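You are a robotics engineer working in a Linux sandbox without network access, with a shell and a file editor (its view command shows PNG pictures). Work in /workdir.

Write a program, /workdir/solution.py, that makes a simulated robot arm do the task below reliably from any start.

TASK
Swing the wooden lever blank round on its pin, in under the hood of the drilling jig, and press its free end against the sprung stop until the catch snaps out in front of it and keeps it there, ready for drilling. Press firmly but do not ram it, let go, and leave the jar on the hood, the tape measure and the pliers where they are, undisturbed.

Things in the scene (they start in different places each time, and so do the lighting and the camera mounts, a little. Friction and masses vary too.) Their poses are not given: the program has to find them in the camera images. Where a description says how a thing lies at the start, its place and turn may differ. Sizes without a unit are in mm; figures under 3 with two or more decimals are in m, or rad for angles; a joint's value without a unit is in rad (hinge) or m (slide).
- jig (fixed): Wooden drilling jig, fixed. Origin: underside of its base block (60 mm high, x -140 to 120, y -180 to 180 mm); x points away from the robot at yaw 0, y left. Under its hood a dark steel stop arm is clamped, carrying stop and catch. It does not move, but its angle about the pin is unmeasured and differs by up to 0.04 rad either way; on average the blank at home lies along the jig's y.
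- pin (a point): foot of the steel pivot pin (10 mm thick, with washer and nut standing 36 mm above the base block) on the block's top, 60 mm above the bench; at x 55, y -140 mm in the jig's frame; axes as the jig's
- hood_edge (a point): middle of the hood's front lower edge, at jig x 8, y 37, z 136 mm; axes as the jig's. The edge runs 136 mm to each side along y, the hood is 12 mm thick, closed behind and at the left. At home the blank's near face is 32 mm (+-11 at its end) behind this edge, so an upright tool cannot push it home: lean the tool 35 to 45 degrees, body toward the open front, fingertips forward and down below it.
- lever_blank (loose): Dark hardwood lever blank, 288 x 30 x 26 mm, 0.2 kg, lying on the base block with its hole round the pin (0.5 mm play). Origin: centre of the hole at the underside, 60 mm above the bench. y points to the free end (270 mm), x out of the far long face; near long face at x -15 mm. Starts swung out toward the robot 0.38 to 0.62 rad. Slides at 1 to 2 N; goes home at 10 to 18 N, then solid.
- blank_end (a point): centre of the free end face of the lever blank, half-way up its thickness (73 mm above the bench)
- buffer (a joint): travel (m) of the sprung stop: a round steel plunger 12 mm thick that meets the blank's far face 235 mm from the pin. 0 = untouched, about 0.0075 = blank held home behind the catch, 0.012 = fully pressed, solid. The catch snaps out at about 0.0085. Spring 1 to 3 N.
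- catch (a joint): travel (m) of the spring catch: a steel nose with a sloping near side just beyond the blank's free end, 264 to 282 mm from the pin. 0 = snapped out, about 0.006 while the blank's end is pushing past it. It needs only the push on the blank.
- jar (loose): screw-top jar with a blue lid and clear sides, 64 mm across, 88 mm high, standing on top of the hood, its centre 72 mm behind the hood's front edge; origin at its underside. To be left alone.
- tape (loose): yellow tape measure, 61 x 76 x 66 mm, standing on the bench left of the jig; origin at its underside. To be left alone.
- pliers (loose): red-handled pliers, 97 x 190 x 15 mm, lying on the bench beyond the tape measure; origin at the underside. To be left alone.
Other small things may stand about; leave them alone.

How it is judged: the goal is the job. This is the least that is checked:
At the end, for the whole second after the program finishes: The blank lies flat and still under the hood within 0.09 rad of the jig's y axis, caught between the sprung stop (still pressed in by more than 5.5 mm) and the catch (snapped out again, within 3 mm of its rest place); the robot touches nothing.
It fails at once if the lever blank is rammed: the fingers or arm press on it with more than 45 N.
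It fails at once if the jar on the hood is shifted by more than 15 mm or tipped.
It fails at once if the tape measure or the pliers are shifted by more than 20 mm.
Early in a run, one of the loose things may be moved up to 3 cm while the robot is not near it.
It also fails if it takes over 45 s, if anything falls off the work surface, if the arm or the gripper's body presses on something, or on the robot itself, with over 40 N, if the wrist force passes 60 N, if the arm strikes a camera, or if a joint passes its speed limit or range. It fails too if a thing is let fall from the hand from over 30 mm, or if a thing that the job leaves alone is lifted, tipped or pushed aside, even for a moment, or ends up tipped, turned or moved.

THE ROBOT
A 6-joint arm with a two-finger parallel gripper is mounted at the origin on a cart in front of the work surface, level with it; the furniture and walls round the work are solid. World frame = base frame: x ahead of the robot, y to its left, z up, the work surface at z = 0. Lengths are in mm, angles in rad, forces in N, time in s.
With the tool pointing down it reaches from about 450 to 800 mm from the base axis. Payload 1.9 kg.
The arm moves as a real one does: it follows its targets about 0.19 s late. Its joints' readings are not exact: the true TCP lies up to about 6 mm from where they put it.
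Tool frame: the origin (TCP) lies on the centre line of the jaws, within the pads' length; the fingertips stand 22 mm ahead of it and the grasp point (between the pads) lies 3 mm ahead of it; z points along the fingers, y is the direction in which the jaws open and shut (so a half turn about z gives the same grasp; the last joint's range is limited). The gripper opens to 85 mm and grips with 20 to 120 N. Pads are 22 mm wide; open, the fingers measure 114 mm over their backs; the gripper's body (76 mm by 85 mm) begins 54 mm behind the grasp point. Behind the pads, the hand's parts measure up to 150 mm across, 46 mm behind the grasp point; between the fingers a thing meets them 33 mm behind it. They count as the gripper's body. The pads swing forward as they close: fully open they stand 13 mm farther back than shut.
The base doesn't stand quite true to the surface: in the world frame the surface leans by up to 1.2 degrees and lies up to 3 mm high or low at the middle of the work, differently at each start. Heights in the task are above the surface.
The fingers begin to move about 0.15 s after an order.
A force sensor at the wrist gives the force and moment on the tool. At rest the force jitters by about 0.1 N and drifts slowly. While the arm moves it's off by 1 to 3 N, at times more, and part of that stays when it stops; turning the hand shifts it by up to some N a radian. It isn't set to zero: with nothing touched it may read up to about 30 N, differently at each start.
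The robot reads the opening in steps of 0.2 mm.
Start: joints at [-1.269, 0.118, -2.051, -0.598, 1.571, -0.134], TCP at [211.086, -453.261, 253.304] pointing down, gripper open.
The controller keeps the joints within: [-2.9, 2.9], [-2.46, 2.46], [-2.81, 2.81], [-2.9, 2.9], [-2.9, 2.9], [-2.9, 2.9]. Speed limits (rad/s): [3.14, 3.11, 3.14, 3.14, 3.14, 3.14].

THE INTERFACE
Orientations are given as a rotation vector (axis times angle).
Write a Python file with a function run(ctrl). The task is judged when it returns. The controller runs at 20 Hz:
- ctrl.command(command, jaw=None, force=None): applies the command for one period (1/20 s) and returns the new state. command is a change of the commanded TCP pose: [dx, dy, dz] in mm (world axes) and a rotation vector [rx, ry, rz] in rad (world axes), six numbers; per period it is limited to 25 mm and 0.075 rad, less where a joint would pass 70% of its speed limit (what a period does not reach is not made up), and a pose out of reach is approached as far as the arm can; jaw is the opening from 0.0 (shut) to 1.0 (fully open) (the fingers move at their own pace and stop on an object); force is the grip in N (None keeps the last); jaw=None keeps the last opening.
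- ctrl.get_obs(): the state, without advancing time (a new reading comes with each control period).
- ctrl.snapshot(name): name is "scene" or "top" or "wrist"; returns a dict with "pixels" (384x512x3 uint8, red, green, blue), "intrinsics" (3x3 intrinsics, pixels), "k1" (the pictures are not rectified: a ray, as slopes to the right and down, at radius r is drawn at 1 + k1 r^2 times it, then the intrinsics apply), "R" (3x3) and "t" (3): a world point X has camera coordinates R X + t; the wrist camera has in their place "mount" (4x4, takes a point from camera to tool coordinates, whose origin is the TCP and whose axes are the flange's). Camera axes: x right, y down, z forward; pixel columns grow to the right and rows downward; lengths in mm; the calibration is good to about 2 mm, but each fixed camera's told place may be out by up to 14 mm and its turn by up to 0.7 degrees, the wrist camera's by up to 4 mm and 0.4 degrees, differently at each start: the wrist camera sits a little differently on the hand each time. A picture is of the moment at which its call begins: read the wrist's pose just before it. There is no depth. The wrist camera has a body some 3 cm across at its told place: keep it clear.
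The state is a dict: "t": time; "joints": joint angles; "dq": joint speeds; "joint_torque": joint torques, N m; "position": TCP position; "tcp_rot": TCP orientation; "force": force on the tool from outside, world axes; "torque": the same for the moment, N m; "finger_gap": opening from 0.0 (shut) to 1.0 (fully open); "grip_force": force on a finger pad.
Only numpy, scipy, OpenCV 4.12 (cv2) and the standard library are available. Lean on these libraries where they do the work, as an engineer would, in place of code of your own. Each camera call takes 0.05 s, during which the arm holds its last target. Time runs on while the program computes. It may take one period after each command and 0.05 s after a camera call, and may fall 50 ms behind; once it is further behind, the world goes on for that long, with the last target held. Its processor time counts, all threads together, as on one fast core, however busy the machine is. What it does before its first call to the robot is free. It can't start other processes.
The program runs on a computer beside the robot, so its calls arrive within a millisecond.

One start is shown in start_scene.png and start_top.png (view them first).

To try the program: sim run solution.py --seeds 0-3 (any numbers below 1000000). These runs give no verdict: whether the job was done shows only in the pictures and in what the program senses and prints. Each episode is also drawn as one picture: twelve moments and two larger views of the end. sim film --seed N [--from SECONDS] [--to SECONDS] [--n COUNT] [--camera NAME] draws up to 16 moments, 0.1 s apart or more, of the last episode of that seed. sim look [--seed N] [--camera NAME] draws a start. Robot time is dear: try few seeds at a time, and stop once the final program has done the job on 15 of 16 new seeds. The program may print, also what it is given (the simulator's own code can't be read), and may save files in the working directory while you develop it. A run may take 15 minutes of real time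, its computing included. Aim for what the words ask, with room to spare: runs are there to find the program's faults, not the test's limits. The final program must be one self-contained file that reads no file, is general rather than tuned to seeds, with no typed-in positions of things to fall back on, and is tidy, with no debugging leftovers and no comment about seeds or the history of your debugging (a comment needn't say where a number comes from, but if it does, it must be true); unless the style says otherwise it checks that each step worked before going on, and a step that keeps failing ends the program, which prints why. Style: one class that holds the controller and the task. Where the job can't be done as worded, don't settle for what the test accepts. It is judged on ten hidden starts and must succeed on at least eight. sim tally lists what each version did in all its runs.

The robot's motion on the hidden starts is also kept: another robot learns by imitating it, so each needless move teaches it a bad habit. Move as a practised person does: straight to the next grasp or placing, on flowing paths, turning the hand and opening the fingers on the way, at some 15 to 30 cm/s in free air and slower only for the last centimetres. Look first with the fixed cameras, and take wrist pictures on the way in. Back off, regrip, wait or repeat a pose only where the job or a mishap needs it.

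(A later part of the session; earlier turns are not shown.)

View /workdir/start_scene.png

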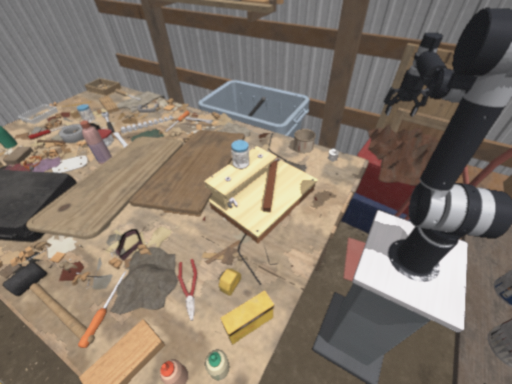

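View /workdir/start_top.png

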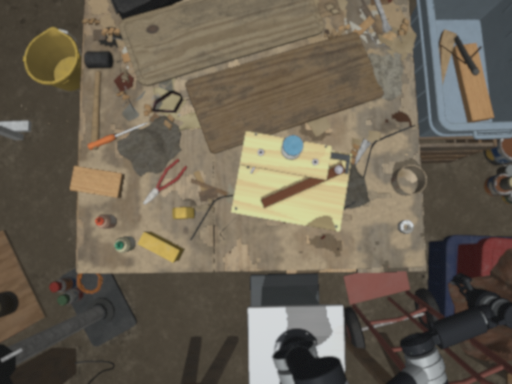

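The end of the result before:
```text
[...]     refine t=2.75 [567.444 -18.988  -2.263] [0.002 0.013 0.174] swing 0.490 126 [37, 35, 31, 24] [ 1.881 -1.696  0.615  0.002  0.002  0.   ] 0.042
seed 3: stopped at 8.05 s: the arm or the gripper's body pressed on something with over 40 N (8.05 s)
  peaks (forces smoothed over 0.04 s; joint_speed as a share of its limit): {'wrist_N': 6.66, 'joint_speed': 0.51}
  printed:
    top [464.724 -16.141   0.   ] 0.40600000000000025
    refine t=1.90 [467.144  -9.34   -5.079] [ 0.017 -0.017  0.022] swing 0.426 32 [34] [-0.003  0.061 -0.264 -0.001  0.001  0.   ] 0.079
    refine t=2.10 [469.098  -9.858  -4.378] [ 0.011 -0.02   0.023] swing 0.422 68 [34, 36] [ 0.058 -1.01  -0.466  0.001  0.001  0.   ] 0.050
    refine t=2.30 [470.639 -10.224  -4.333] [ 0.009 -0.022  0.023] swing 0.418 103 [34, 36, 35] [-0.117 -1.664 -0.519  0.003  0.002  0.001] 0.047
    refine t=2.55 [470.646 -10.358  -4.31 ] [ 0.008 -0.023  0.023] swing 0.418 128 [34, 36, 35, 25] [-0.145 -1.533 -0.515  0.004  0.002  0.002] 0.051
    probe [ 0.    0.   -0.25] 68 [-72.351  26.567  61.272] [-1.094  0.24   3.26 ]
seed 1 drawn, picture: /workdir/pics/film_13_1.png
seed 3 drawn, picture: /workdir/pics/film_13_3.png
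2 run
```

```bash
cd /workdir; ls d; python3 - <<'E'
import pickle,glob,numpy as np,solution as S
np.set_printoptions(precision=3,suppress=True,linewidth=160)
for f in glob.glob('d/r*.pkl'):
    L=pickle.load(open(f,'rb'))['log']
    for ph,o,p,J,F in L[-20:]: print(ph,o['t'],o['joints'],o['position'],S.arm_shape(S.pose_of(o['position'],o['tcp_rot']))[1],F,o['joint_torque'])
E
sim film --seed 1 --from 2.8 --to 3.1 --n 4 --camera scene; sim film --seed 3 --from 7.7 --to 8.05 --n 4 --camera scene
```

View /workdir/pics/film_13_1.png

```text
c1799219288951275843.pkl
c1799219288964335537.pkl
c1799219289086875625.pkl
c1799219289507794748.pkl
c1799219299473850536.pkl
c1799219299501259399.pkl
c1799219299634046511.pkl
c1799219300174053524.pkl
e491_52.pkl
e521_-40.pkl
e554_3.pkl
r464_-16.pkl
probe 7.05 [-0.153  0.793 -2.734 -2.105  1.604 -0.17 ] [393.147  13.836  77.761] 145.17359873073536 [-1.537  0.407 -0.058] [  4.835 -51.382   1.454  -0.018  -0.859   0.648]
probe 7.1 [-0.153  0.782 -2.734 -2.093  1.604 -0.17 ] [392.97   13.863  78.787] 145.35900256404457 [-1.425  0.595 -0.821] [  4.707 -49.442  -0.37   -1.207  -0.875   0.631]
probe 7.15 [-0.153  0.766 -2.734 -2.076  1.604 -0.17 ] [393.23   13.823  81.186] 145.6107783436026 [-1.07   0.379 -1.677] [  4.593 -41.657  -1.898  -1.588  -0.868   0.577]
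push 7.2 [-0.153  0.747 -2.734 -2.06   1.604 -0.17 ] [393.909  13.722  84.592] 145.8562479019823 [-0.875 -0.346  0.973] [  5.133 -25.988  -3.099  -2.493  -0.815   0.647]
push 7.25 [-0.153  0.731 -2.734 -2.049  1.604 -0.17 ] [394.904  13.596  88.215] 146.02070570909555 [-0.263 -0.137  1.386] [ 6.559 -9.3   -5.223 -3.654 -0.71   0.849]
push 7.3 [-0.152  0.722 -2.735 -2.047  1.604 -0.169] [395.774  13.818  90.994] 145.90216136954288 [-0.436 -0.507  2.176] [ 6.843  3.204 -5.36  -8.249 -0.382  0.87 ]
push 7.35 [-0.15   0.724 -2.737 -2.057  1.604 -0.166] [396.337  14.571  92.372] 145.47672725573528 [-1.357 -0.196  1.271] [  7.13   21.441  -3.689 -11.722   0.123   0.828]
push 7.4 [-0.146  0.737 -2.738 -2.087  1.604 -0.162] [398.399  15.647  94.496] 145.0575565464666 [-1.3   -0.29   1.194] [  7.109  25.674  -2.995 -10.383   0.74    0.859]
push 7.45 [-0.141  0.762 -2.738 -2.131  1.604 -0.156] [401.031  17.221  95.743] 144.7530071119328 [-0.667 -0.136  2.117] [ 7.039 19.894 -0.927 -9.712  1.193  0.826]
push 7.5 [-0.136  0.795 -2.738 -2.184  1.606 -0.15 ] [403.381  19.609  95.744] 144.22527833825788 [ 0.21  -0.362  1.781] [ 7.    12.449  5.087 -9.576  1.032  0.845]
push 7.55 [-0.129  0.836 -2.736 -2.244  1.609 -0.142] [405.992  22.378  95.193] 143.80739966329008 [-0.669 -0.558  0.645] [ 6.868  6.664  7.864 -9.51   0.916  0.834]
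push 7.6 [-0.122  0.88  -2.73  -2.309  1.61  -0.134] [409.705  25.156  94.729] 144.05131684744032 [-1.848 -0.504  2.109] [ 6.928  1.801  7.723 -9.184  1.073  0.825]
push 7.65 [-0.114  0.927 -2.721 -2.375  1.612 -0.125] [414.327  28.063  94.398] 144.903561117152 [-2.277 -0.989  1.857] [ 6.722 -3.167  7.094 -8.605  1.05   0.824]
push 7.7 [-0.106  0.975 -2.707 -2.442  1.613 -0.116] [419.43   31.07   94.042] 146.2122887828978 [-1.467 -1.382  1.203] [ 6.59  -7.937  6.608 -8.214  1.041  0.786]
push 7.75 [-0.098  1.022 -2.69  -2.505  1.614 -0.107] [424.789  34.014  93.639] 147.91536086573032 [-1.734 -0.817  1.396] [  6.41  -12.507   6.101  -7.773   1.077   0.701]
push 7.8 [-0.091  1.066 -2.67  -2.564  1.615 -0.099] [430.223  36.898  93.191] 149.9542879388302 [-2.186 -2.779  2.213] [  6.07  -16.95    5.184  -7.369   1.059   0.693]
push 7.85 [-0.084  1.107 -2.648 -2.617  1.616 -0.09 ] [435.538  39.633  92.723] 152.24322284786726 [-1.84  -2.409  1.841] [  5.703 -20.531   3.961  -7.062   1.007   0.681]
push 7.9 [-0.077  1.144 -2.625 -2.663  1.616 -0.083] [440.559  42.112  92.282] 154.6708276443993 [-2.18  -1.122  3.068] [  5.48  -22.793   2.756  -6.901   1.017   0.681]
push 7.95 [-0.071  1.176 -2.602 -2.702  1.616 -0.077] [445.162  44.292  91.911] 157.12641789897128 [-1.562 -0.148  2.118] [  5.34  -23.941   1.654  -6.772   1.037   0.668]
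push 8.0 [-0.067  1.203 -2.58  -2.734  1.616 -0.071] [449.25   46.13   91.614] 159.49554276017878 [-2.917 -2.631  1.192] [  5.478 -24.388   0.784  -6.763   0.989   0.667]
picture: /workdir/pics/part_0_1.png
picture: /workdir/pics/part_1_3.png
```

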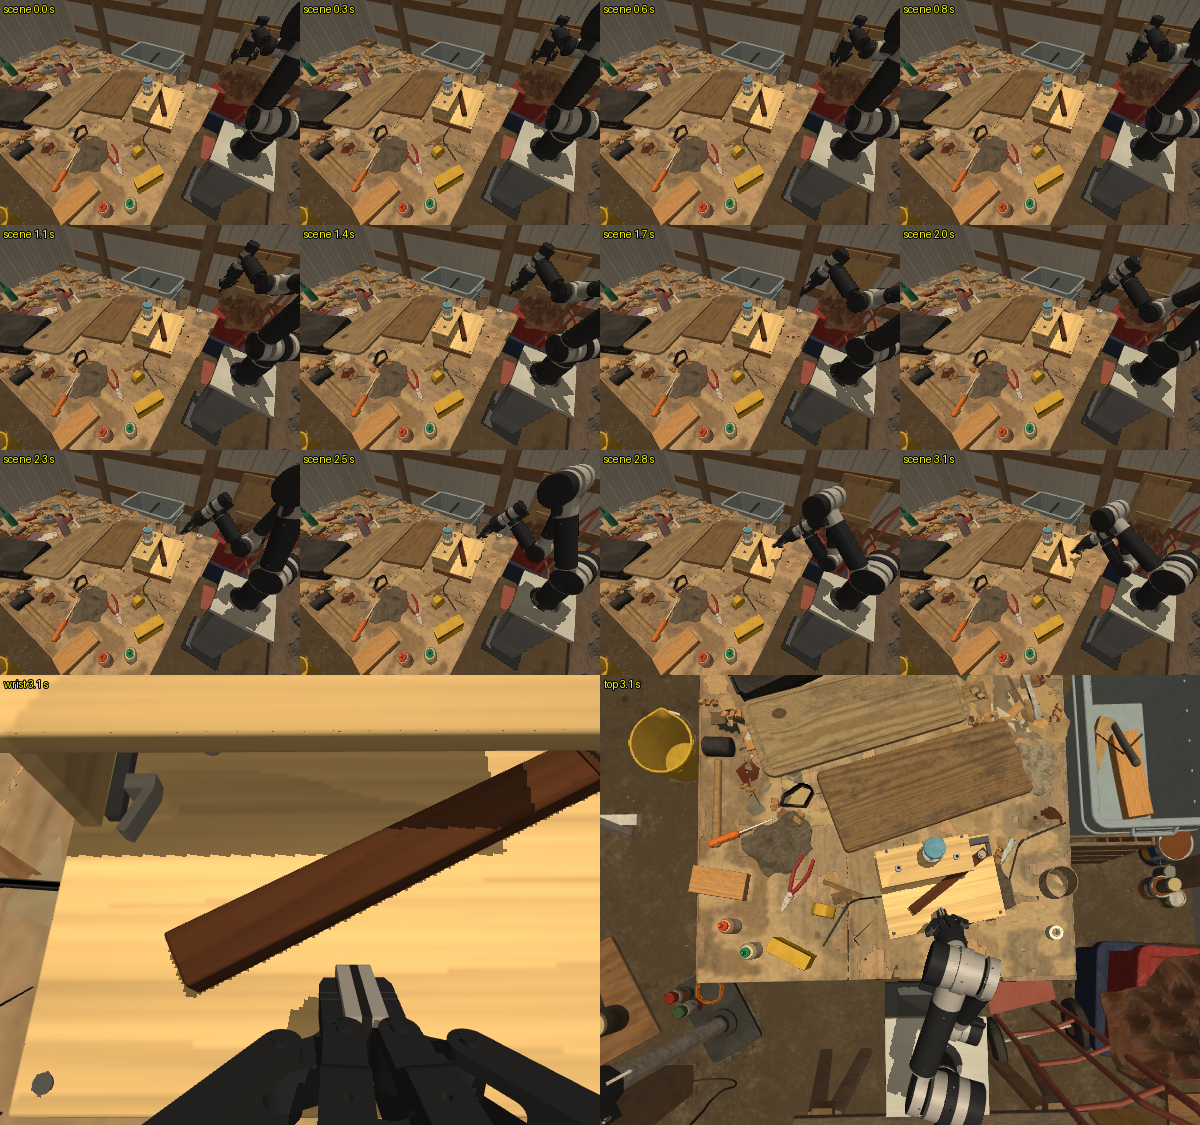

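View /workdir/pics/part_1_3.png

```bash
cd /workdir; python3 - <<'E'
import pickle,glob,numpy as np,solution as S,cv2
np.set_printoptions(precision=2,suppress=True,linewidth=160)
L=pickle.load(open('d/r464_-16.pkl','rb'))['log']
for ph,o,p,J,F in L[:140:2]:
    Ji=np.linalg.inv(J);t=np.array([0,0,22.])
    print(ph,'%.2f'%o['t'],o['joints'],S.transform(Ji@S.pose_of(o['position'],o['tcp_rot']),t),S.transform(Ji@p,t),F)
a=cv2.imread('pics/film_13_3.png');b=cv2.imread('pics/film_13_1.png')
cv2.imwrite('z.png',cv2.hconcat([cv2.resize(x[880:1125,820:1060],None,fx=3.5,fy=3.5,interpolation=cv2.INTER_CUBIC) for x in(a,b)]))
E
```

View /workdir/z.png

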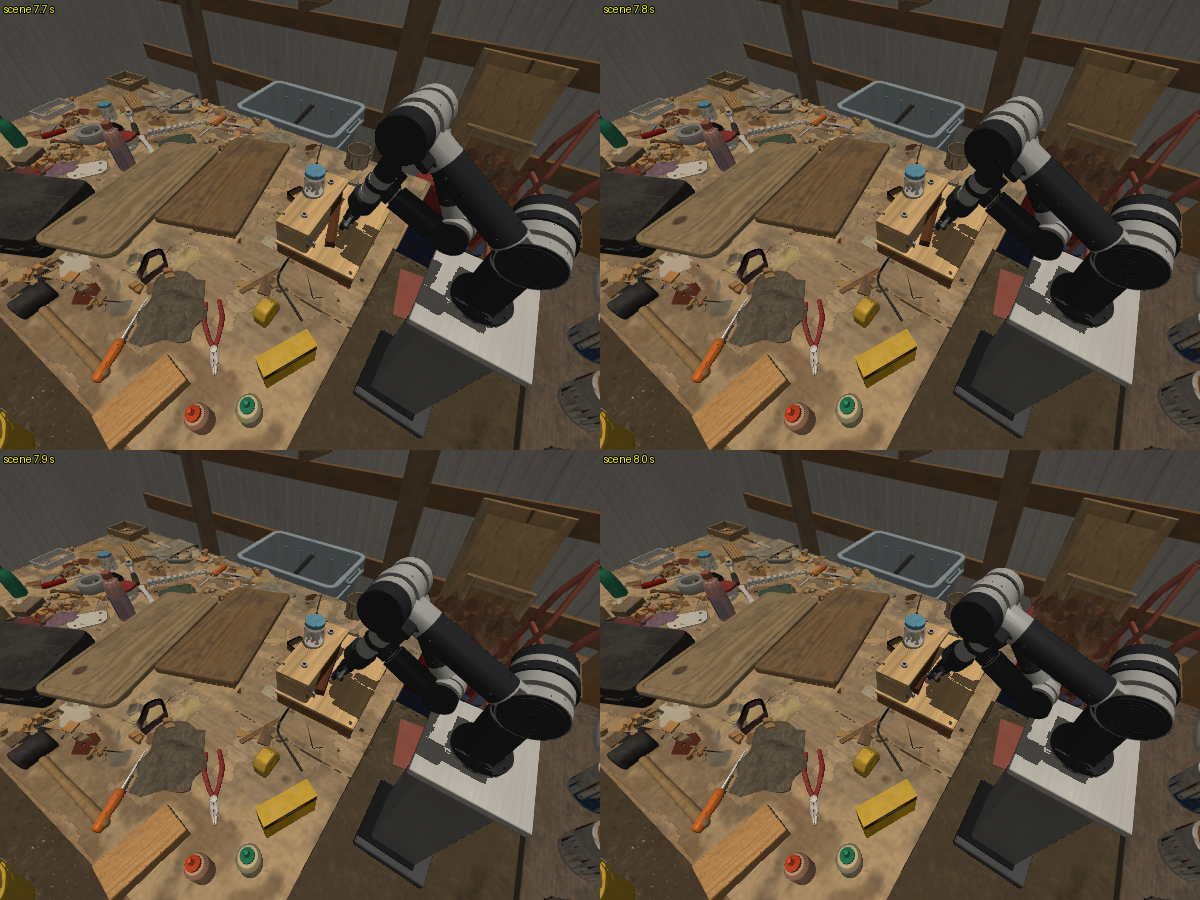

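```text
app 0.10 [-1.27  0.12 -2.05 -0.6   1.57 -0.13] [-279.45 -420.87  230.78] [-278.86 -419.8   231.04] [-0.04 -0.02 -0.03]
app 0.20 [-1.27  0.12 -2.05 -0.6   1.57 -0.13] [-279.45 -420.86  230.86] [-275.93 -414.44  232.31] [ 0.13 -0.32  0.17]
app 0.30 [-1.27  0.11 -2.06 -0.6   1.57 -0.14] [-278.44 -418.64  231.8 ] [-270.67 -404.8   234.59] [-0.71 -0.08 -0.84]
app 0.40 [-1.26  0.09 -2.07 -0.6   1.57 -0.15] [-274.89 -411.99  233.68] [-263.12 -390.88  237.85] [-0.57 -0.24 -0.59]
app 0.50 [-1.24  0.07 -2.09 -0.59  1.57 -0.16] [-268.45 -401.    236.51] [-253.3  -372.66  242.03] [-1.39 -1.87  0.37]
app 0.60 [-1.21  0.03 -2.12 -0.59  1.58 -0.17] [-260.1 -386.1  240.1] [-241.27 -350.14  247.07] [-0.71  0.74  0.83]
app 0.70 [-1.18 -0.01 -2.15 -0.58  1.58 -0.19] [-249.73 -367.48  244.55] [-228.54 -326.04  252.24] [0.02 0.55 0.05]
app 0.80 [-1.14 -0.06 -2.18 -0.57  1.59 -0.21] [-237.95 -345.93  249.54] [-215.91 -301.85  257.17] [-0.91  0.81 -2.08]
app 0.90 [-1.1  -0.11 -2.21 -0.55  1.59 -0.22] [-225.56 -322.89  254.63] [-203.4  -277.56  261.81] [ 0.3   1.79 -1.1 ]
app 1.00 [-1.05 -0.16 -2.23 -0.54  1.59 -0.24] [-213.02 -299.13  259.49] [-191.01 -253.16  266.08] [-0.59  0.99 -0.67]
app 1.10 [-1.   -0.21 -2.26 -0.52  1.6  -0.25] [-200.52 -275.03  264.01] [-178.76 -228.64  269.89] [ 0.32  0.51 -1.27]
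app 1.20 [-0.94 -0.25 -2.28 -0.5   1.6  -0.26] [-188.12 -250.71  268.13] [-166.66 -204.    273.1 ] [-0.79  0.03 -0.75]
app 1.30 [-0.89 -0.29 -2.29 -0.49  1.6  -0.27] [-175.86 -226.24  271.75] [-154.74 -179.22  275.57] [-0.91 -0.59 -0.2 ]
app 1.40 [-0.82 -0.32 -2.31 -0.48  1.61 -0.27] [-163.76 -201.65  274.74] [-143.01 -154.32  277.05] [-0.72 -0.3  -0.3 ]
app 1.50 [-0.76 -0.35 -2.32 -0.48  1.61 -0.28] [-151.84 -176.93  276.95] [-131.54 -129.32  277.23] [-1.9   0.7  -1.81]
app 1.60 [-0.69 -0.37 -2.34 -0.48  1.61 -0.28] [-140.52 -151.75  277.52] [-120.39 -104.29  275.64] [-1.97 -0.6   2.71]
app 1.70 [-0.62 -0.38 -2.35 -0.48  1.61 -0.28] [-129.81 -126.34  276.18] [-109.68  -79.4   271.62] [-0.2   0.56  1.91]
app 1.80 [-0.55 -0.38 -2.37 -0.51  1.61 -0.28] [-118.68 -101.68  274.31] [-99.63 -55.03 264.22] [-0.75 -0.44 -0.2 ]
app 1.90 [-0.47 -0.37 -2.39 -0.55  1.61 -0.27] [-107.9   -77.16  271.05] [-89.02 -27.79 249.3 ] [-1.31 -0.95 -1.61]
app 2.05 [-0.37 -0.33 -2.43 -0.65  1.61 -0.26] [-90.18 -48.56 264.7 ] [-79.67  -8.05 230.25] [-3.4   0.73  0.48]
app 2.20 [-0.29 -0.25 -2.5  -0.81  1.61 -0.24] [-81.32 -19.14 237.61] [-75.87  10.55 194.92] [-1.31  1.11 -0.47]
app 2.30 [-0.24 -0.17 -2.55 -0.94  1.61 -0.23] [-77.    -4.04 217.44] [-73.64  19.21 167.82] [ 0.05 -0.03  0.2 ]
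app 2.45 [-0.2  -0.02 -2.62 -1.15  1.61 -0.21] [-74.55  11.4  185.51] [-72.96  24.18 143.15] [-2.58 -0.19  0.5 ]
app 2.55 [-0.18  0.09 -2.65 -1.31  1.61 -0.2 ] [-72.09  17.65 166.92] [-72.23  26.75 121.73] [-2.91  0.    0.69]
app 2.70 [-0.17  0.26 -2.7  -1.52  1.61 -0.19] [-71.54  23.3  138.68] [-72.02  27.95 104.35] [-1.13  0.68 -1.72]
app 2.80 [-0.16  0.36 -2.71 -1.65  1.61 -0.18] [-71.09  25.26 123.81] [-72.03  28.39  93.09] [-1.48 -0.15 -0.59]
app 2.90 [-0.16  0.45 -2.73 -1.76  1.61 -0.18] [-71.36  26.45 110.35] [-72.1   28.56  84.59] [-2.64  0.45 -1.42]
app 3.00 [-0.15  0.53 -2.73 -1.84  1.61 -0.18] [-71.72  27.11  99.48] [-72.18  28.6   78.89] [-2.07  0.27 -0.67]
app 3.10 [-0.15  0.59 -2.74 -1.9   1.61 -0.18] [-72.01  27.45  91.38] [-72.26  28.6   74.38] [-3.11  0.2  -0.66]
probe 3.20 [-0.15  0.63 -2.74 -1.95  1.61 -0.17] [-72.09  27.59  85.53] [-72.3   28.59  72.5 ] [-1.95  0.07 -0.35]
probe 3.30 [-0.15  0.66 -2.74 -1.98  1.61 -0.17] [-72.31  27.56  81.5 ] [-72.3   28.59  72.5 ] [-1.63  0.15 -0.41]
probe 3.40 [-0.15  0.67 -2.74 -1.99  1.61 -0.17] [-72.2   27.22  79.72] [-72.3   28.59  72.5 ] [-1.98  0.17 -0.38]
probe 3.50 [-0.15  0.68 -2.74 -2.    1.61 -0.17] [-72.13  27.04  78.91] [-72.3   28.59  72.25] [-1.96  0.17 -0.09]
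probe 3.60 [-0.15  0.68 -2.74 -2.    1.61 -0.17] [-72.13  26.93  78.36] [-72.3   28.59  71.75] [-2.06  0.31  0.05]
probe 3.70 [-0.15  0.69 -2.74 -2.01  1.6  -0.17] [-72.24  26.87  77.67] [-72.3   28.59  71.25] [-1.77  0.28 -0.12]
probe 3.80 [-0.15  0.69 -2.74 -2.01  1.6  -0.17] [-72.38  26.85  76.94] [-72.3   28.59  70.75] [-1.68  0.51 -0.14]
probe 3.90 [-0.15  0.7  -2.74 -2.01  1.6  -0.17] [-72.49  26.83  76.28] [-72.3   28.59  70.25] [-1.77  0.35  0.04]
probe 4.00 [-0.15  0.7  -2.74 -2.02  1.6  -0.17] [-72.56  26.82  75.7 ] [-72.3   28.59  69.75] [-1.78  0.22  0.08]
probe 4.10 [-0.15  0.7  -2.74 -2.02  1.6  -0.17] [-72.62  26.81  75.14] [-72.3   28.59  69.25] [-1.89  0.38  0.01]
probe 4.20 [-0.15  0.71 -2.74 -2.02  1.6  -0.17] [-72.68  26.8   74.61] [-72.3   28.59  68.75] [-1.42  0.3  -0.06]
probe 4.30 [-0.15  0.71 -2.74 -2.03  1.6  -0.17] [-72.73  26.8   74.09] [-72.3   28.59  68.25] [-1.67  0.35  0.11]
probe 4.40 [-0.15  0.71 -2.74 -2.03  1.6  -0.17] [-72.78  26.8   73.57] [-72.3   28.59  67.75] [-1.74  0.28  0.09]
probe 4.50 [-0.15  0.72 -2.74 -2.03  1.6  -0.17] [-72.84  26.8   73.06] [-72.3   28.59  67.25] [-2.01  0.37 -0.01]
probe 4.60 [-0.15  0.72 -2.74 -2.04  1.6  -0.17] [-72.89  26.8   72.54] [-72.3   28.59  66.75] [-1.89  0.26  0.13]
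probe 4.70 [-0.15  0.72 -2.74 -2.04  1.6  -0.17] [-72.95  26.81  72.02] [-72.3   28.59  66.25] [-1.8   0.46  0.29]
probe 4.80 [-0.15  0.73 -2.74 -2.04  1.6  -0.17] [-73.02  26.81  71.5 ] [-72.3   28.59  65.75] [-1.95  0.3  -0.34]
probe 4.90 [-0.15  0.73 -2.74 -2.05  1.6  -0.17] [-73.08  26.82  70.98] [-72.3   28.59  65.25] [-2.1   0.5  -0.05]
probe 5.00 [-0.15  0.73 -2.74 -2.05  1.6  -0.17] [-73.14  26.82  70.47] [-72.3   28.59  64.75] [-2.07  0.33 -0.25]
probe 5.10 [-0.15  0.74 -2.74 -2.05  1.6  -0.17] [-72.82  26.76  70.06] [-72.3   28.59  64.25] [-1.85  0.09 -0.03]
probe 5.20 [-0.15  0.74 -2.74 -2.06  1.6  -0.17] [-72.61  26.71  69.63] [-72.3   28.59  63.75] [-1.89  0.23 -0.16]
probe 5.30 [-0.15  0.74 -2.74 -2.06  1.6  -0.17] [-72.53  26.7   69.15] [-72.3   28.59  63.25] [-1.79  0.35 -0.3 ]
probe 5.40 [-0.15  0.75 -2.74 -2.06  1.6  -0.17] [-72.48  26.68  68.66] [-72.3   28.59  62.75] [-1.78  0.42  0.04]
probe 5.50 [-0.15  0.75 -2.74 -2.06  1.6  -0.17] [-72.46  26.67  68.17] [-72.3   28.59  62.25] [-1.89  0.27 -0.2 ]
probe 5.60 [-0.15  0.75 -2.74 -2.07  1.6  -0.17] [-72.44  26.66  67.68] [-72.3   28.59  61.75] [-1.75  0.31 -0.05]
probe 5.70 [-0.15  0.76 -2.74 -2.07  1.6  -0.17] [-72.43  26.65  67.18] [-72.3   28.59  61.25] [-1.87  0.55  0.03]
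probe 5.80 [-0.15  0.76 -2.74 -2.07  1.6  -0.17] [-72.42  26.65  66.68] [-72.3   28.59  60.75] [-1.7   0.32 -0.2 ]
probe 5.90 [-0.15  0.76 -2.74 -2.08  1.6  -0.17] [-72.42  26.64  66.19] [-72.3   28.59  60.25] [-2.02  0.48 -0.05]
probe 6.00 [-0.15  0.77 -2.74 -2.08  1.6  -0.17] [-72.41  26.63  65.69] [-72.3   28.59  59.75] [-2.03  0.29 -0.19]
probe 6.10 [-0.15  0.77 -2.74 -2.08  1.6  -0.17] [-72.41  26.62  65.19] [-72.3   28.59  59.25] [-1.67  0.22 -0.07]
probe 6.20 [-0.15  0.77 -2.74 -2.09  1.6  -0.17] [-72.41  26.61  64.69] [-72.3   28.59  58.75] [-1.78  0.2   0.08]
probe 6.30 [-0.15  0.78 -2.74 -2.09  1.6  -0.17] [-72.41  26.61  64.19] [-72.3   28.59  58.25] [-1.82  0.34  0.06]
probe 6.40 [-0.15  0.78 -2.74 -2.09  1.6  -0.17] [-72.41  26.61  63.69] [-72.3   28.59  57.75] [-1.52  0.57 -0.22]
probe 6.50 [-0.15  0.78 -2.74 -2.1   1.6  -0.17] [-72.41  26.6   63.19] [-72.3   28.59  57.25] [-1.8   0.41  0.06]
probe 6.60 [-0.15  0.79 -2.74 -2.1   1.6  -0.17] [-72.41  26.59  62.69] [-72.3   28.59  56.75] [-1.74  0.42  0.4 ]
probe 6.70 [-0.15  0.79 -2.73 -2.1   1.6  -0.17] [-72.41  26.59  62.19] [-72.3   28.59  56.25] [-1.84  0.58  0.13]
probe 6.80 [-0.15  0.79 -2.73 -2.1   1.6  -0.17] [-72.41  26.58  61.69] [-72.3   28.59  55.75] [-1.72  0.26 -0.01]
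probe 6.90 [-0.15  0.8  -2.73 -2.11  1.6  -0.17] [-72.35  26.57  61.27] [-72.3   28.59  55.25] [-3.25  0.51  3.12]
probe 7.00 [-0.15  0.8  -2.73 -2.11  1.6  -0.17] [-72.29  26.56  61.25] [-72.3   28.59  62.15] [-5.58  0.83  4.11]
probe 7.10 [-0.15  0.78 -2.73 -2.09  1.6  -0.17] [-72.42  26.59  62.8 ] [-72.3   28.59  69.05] [-1.42  0.59 -0.82]
push 7.20 [-0.15  0.75 -2.73 -2.06  1.6  -0.17] [-71.29  26.46  68.59] [-71.19  29.42  72.5 ] [-0.87 -0.35  0.97]
```

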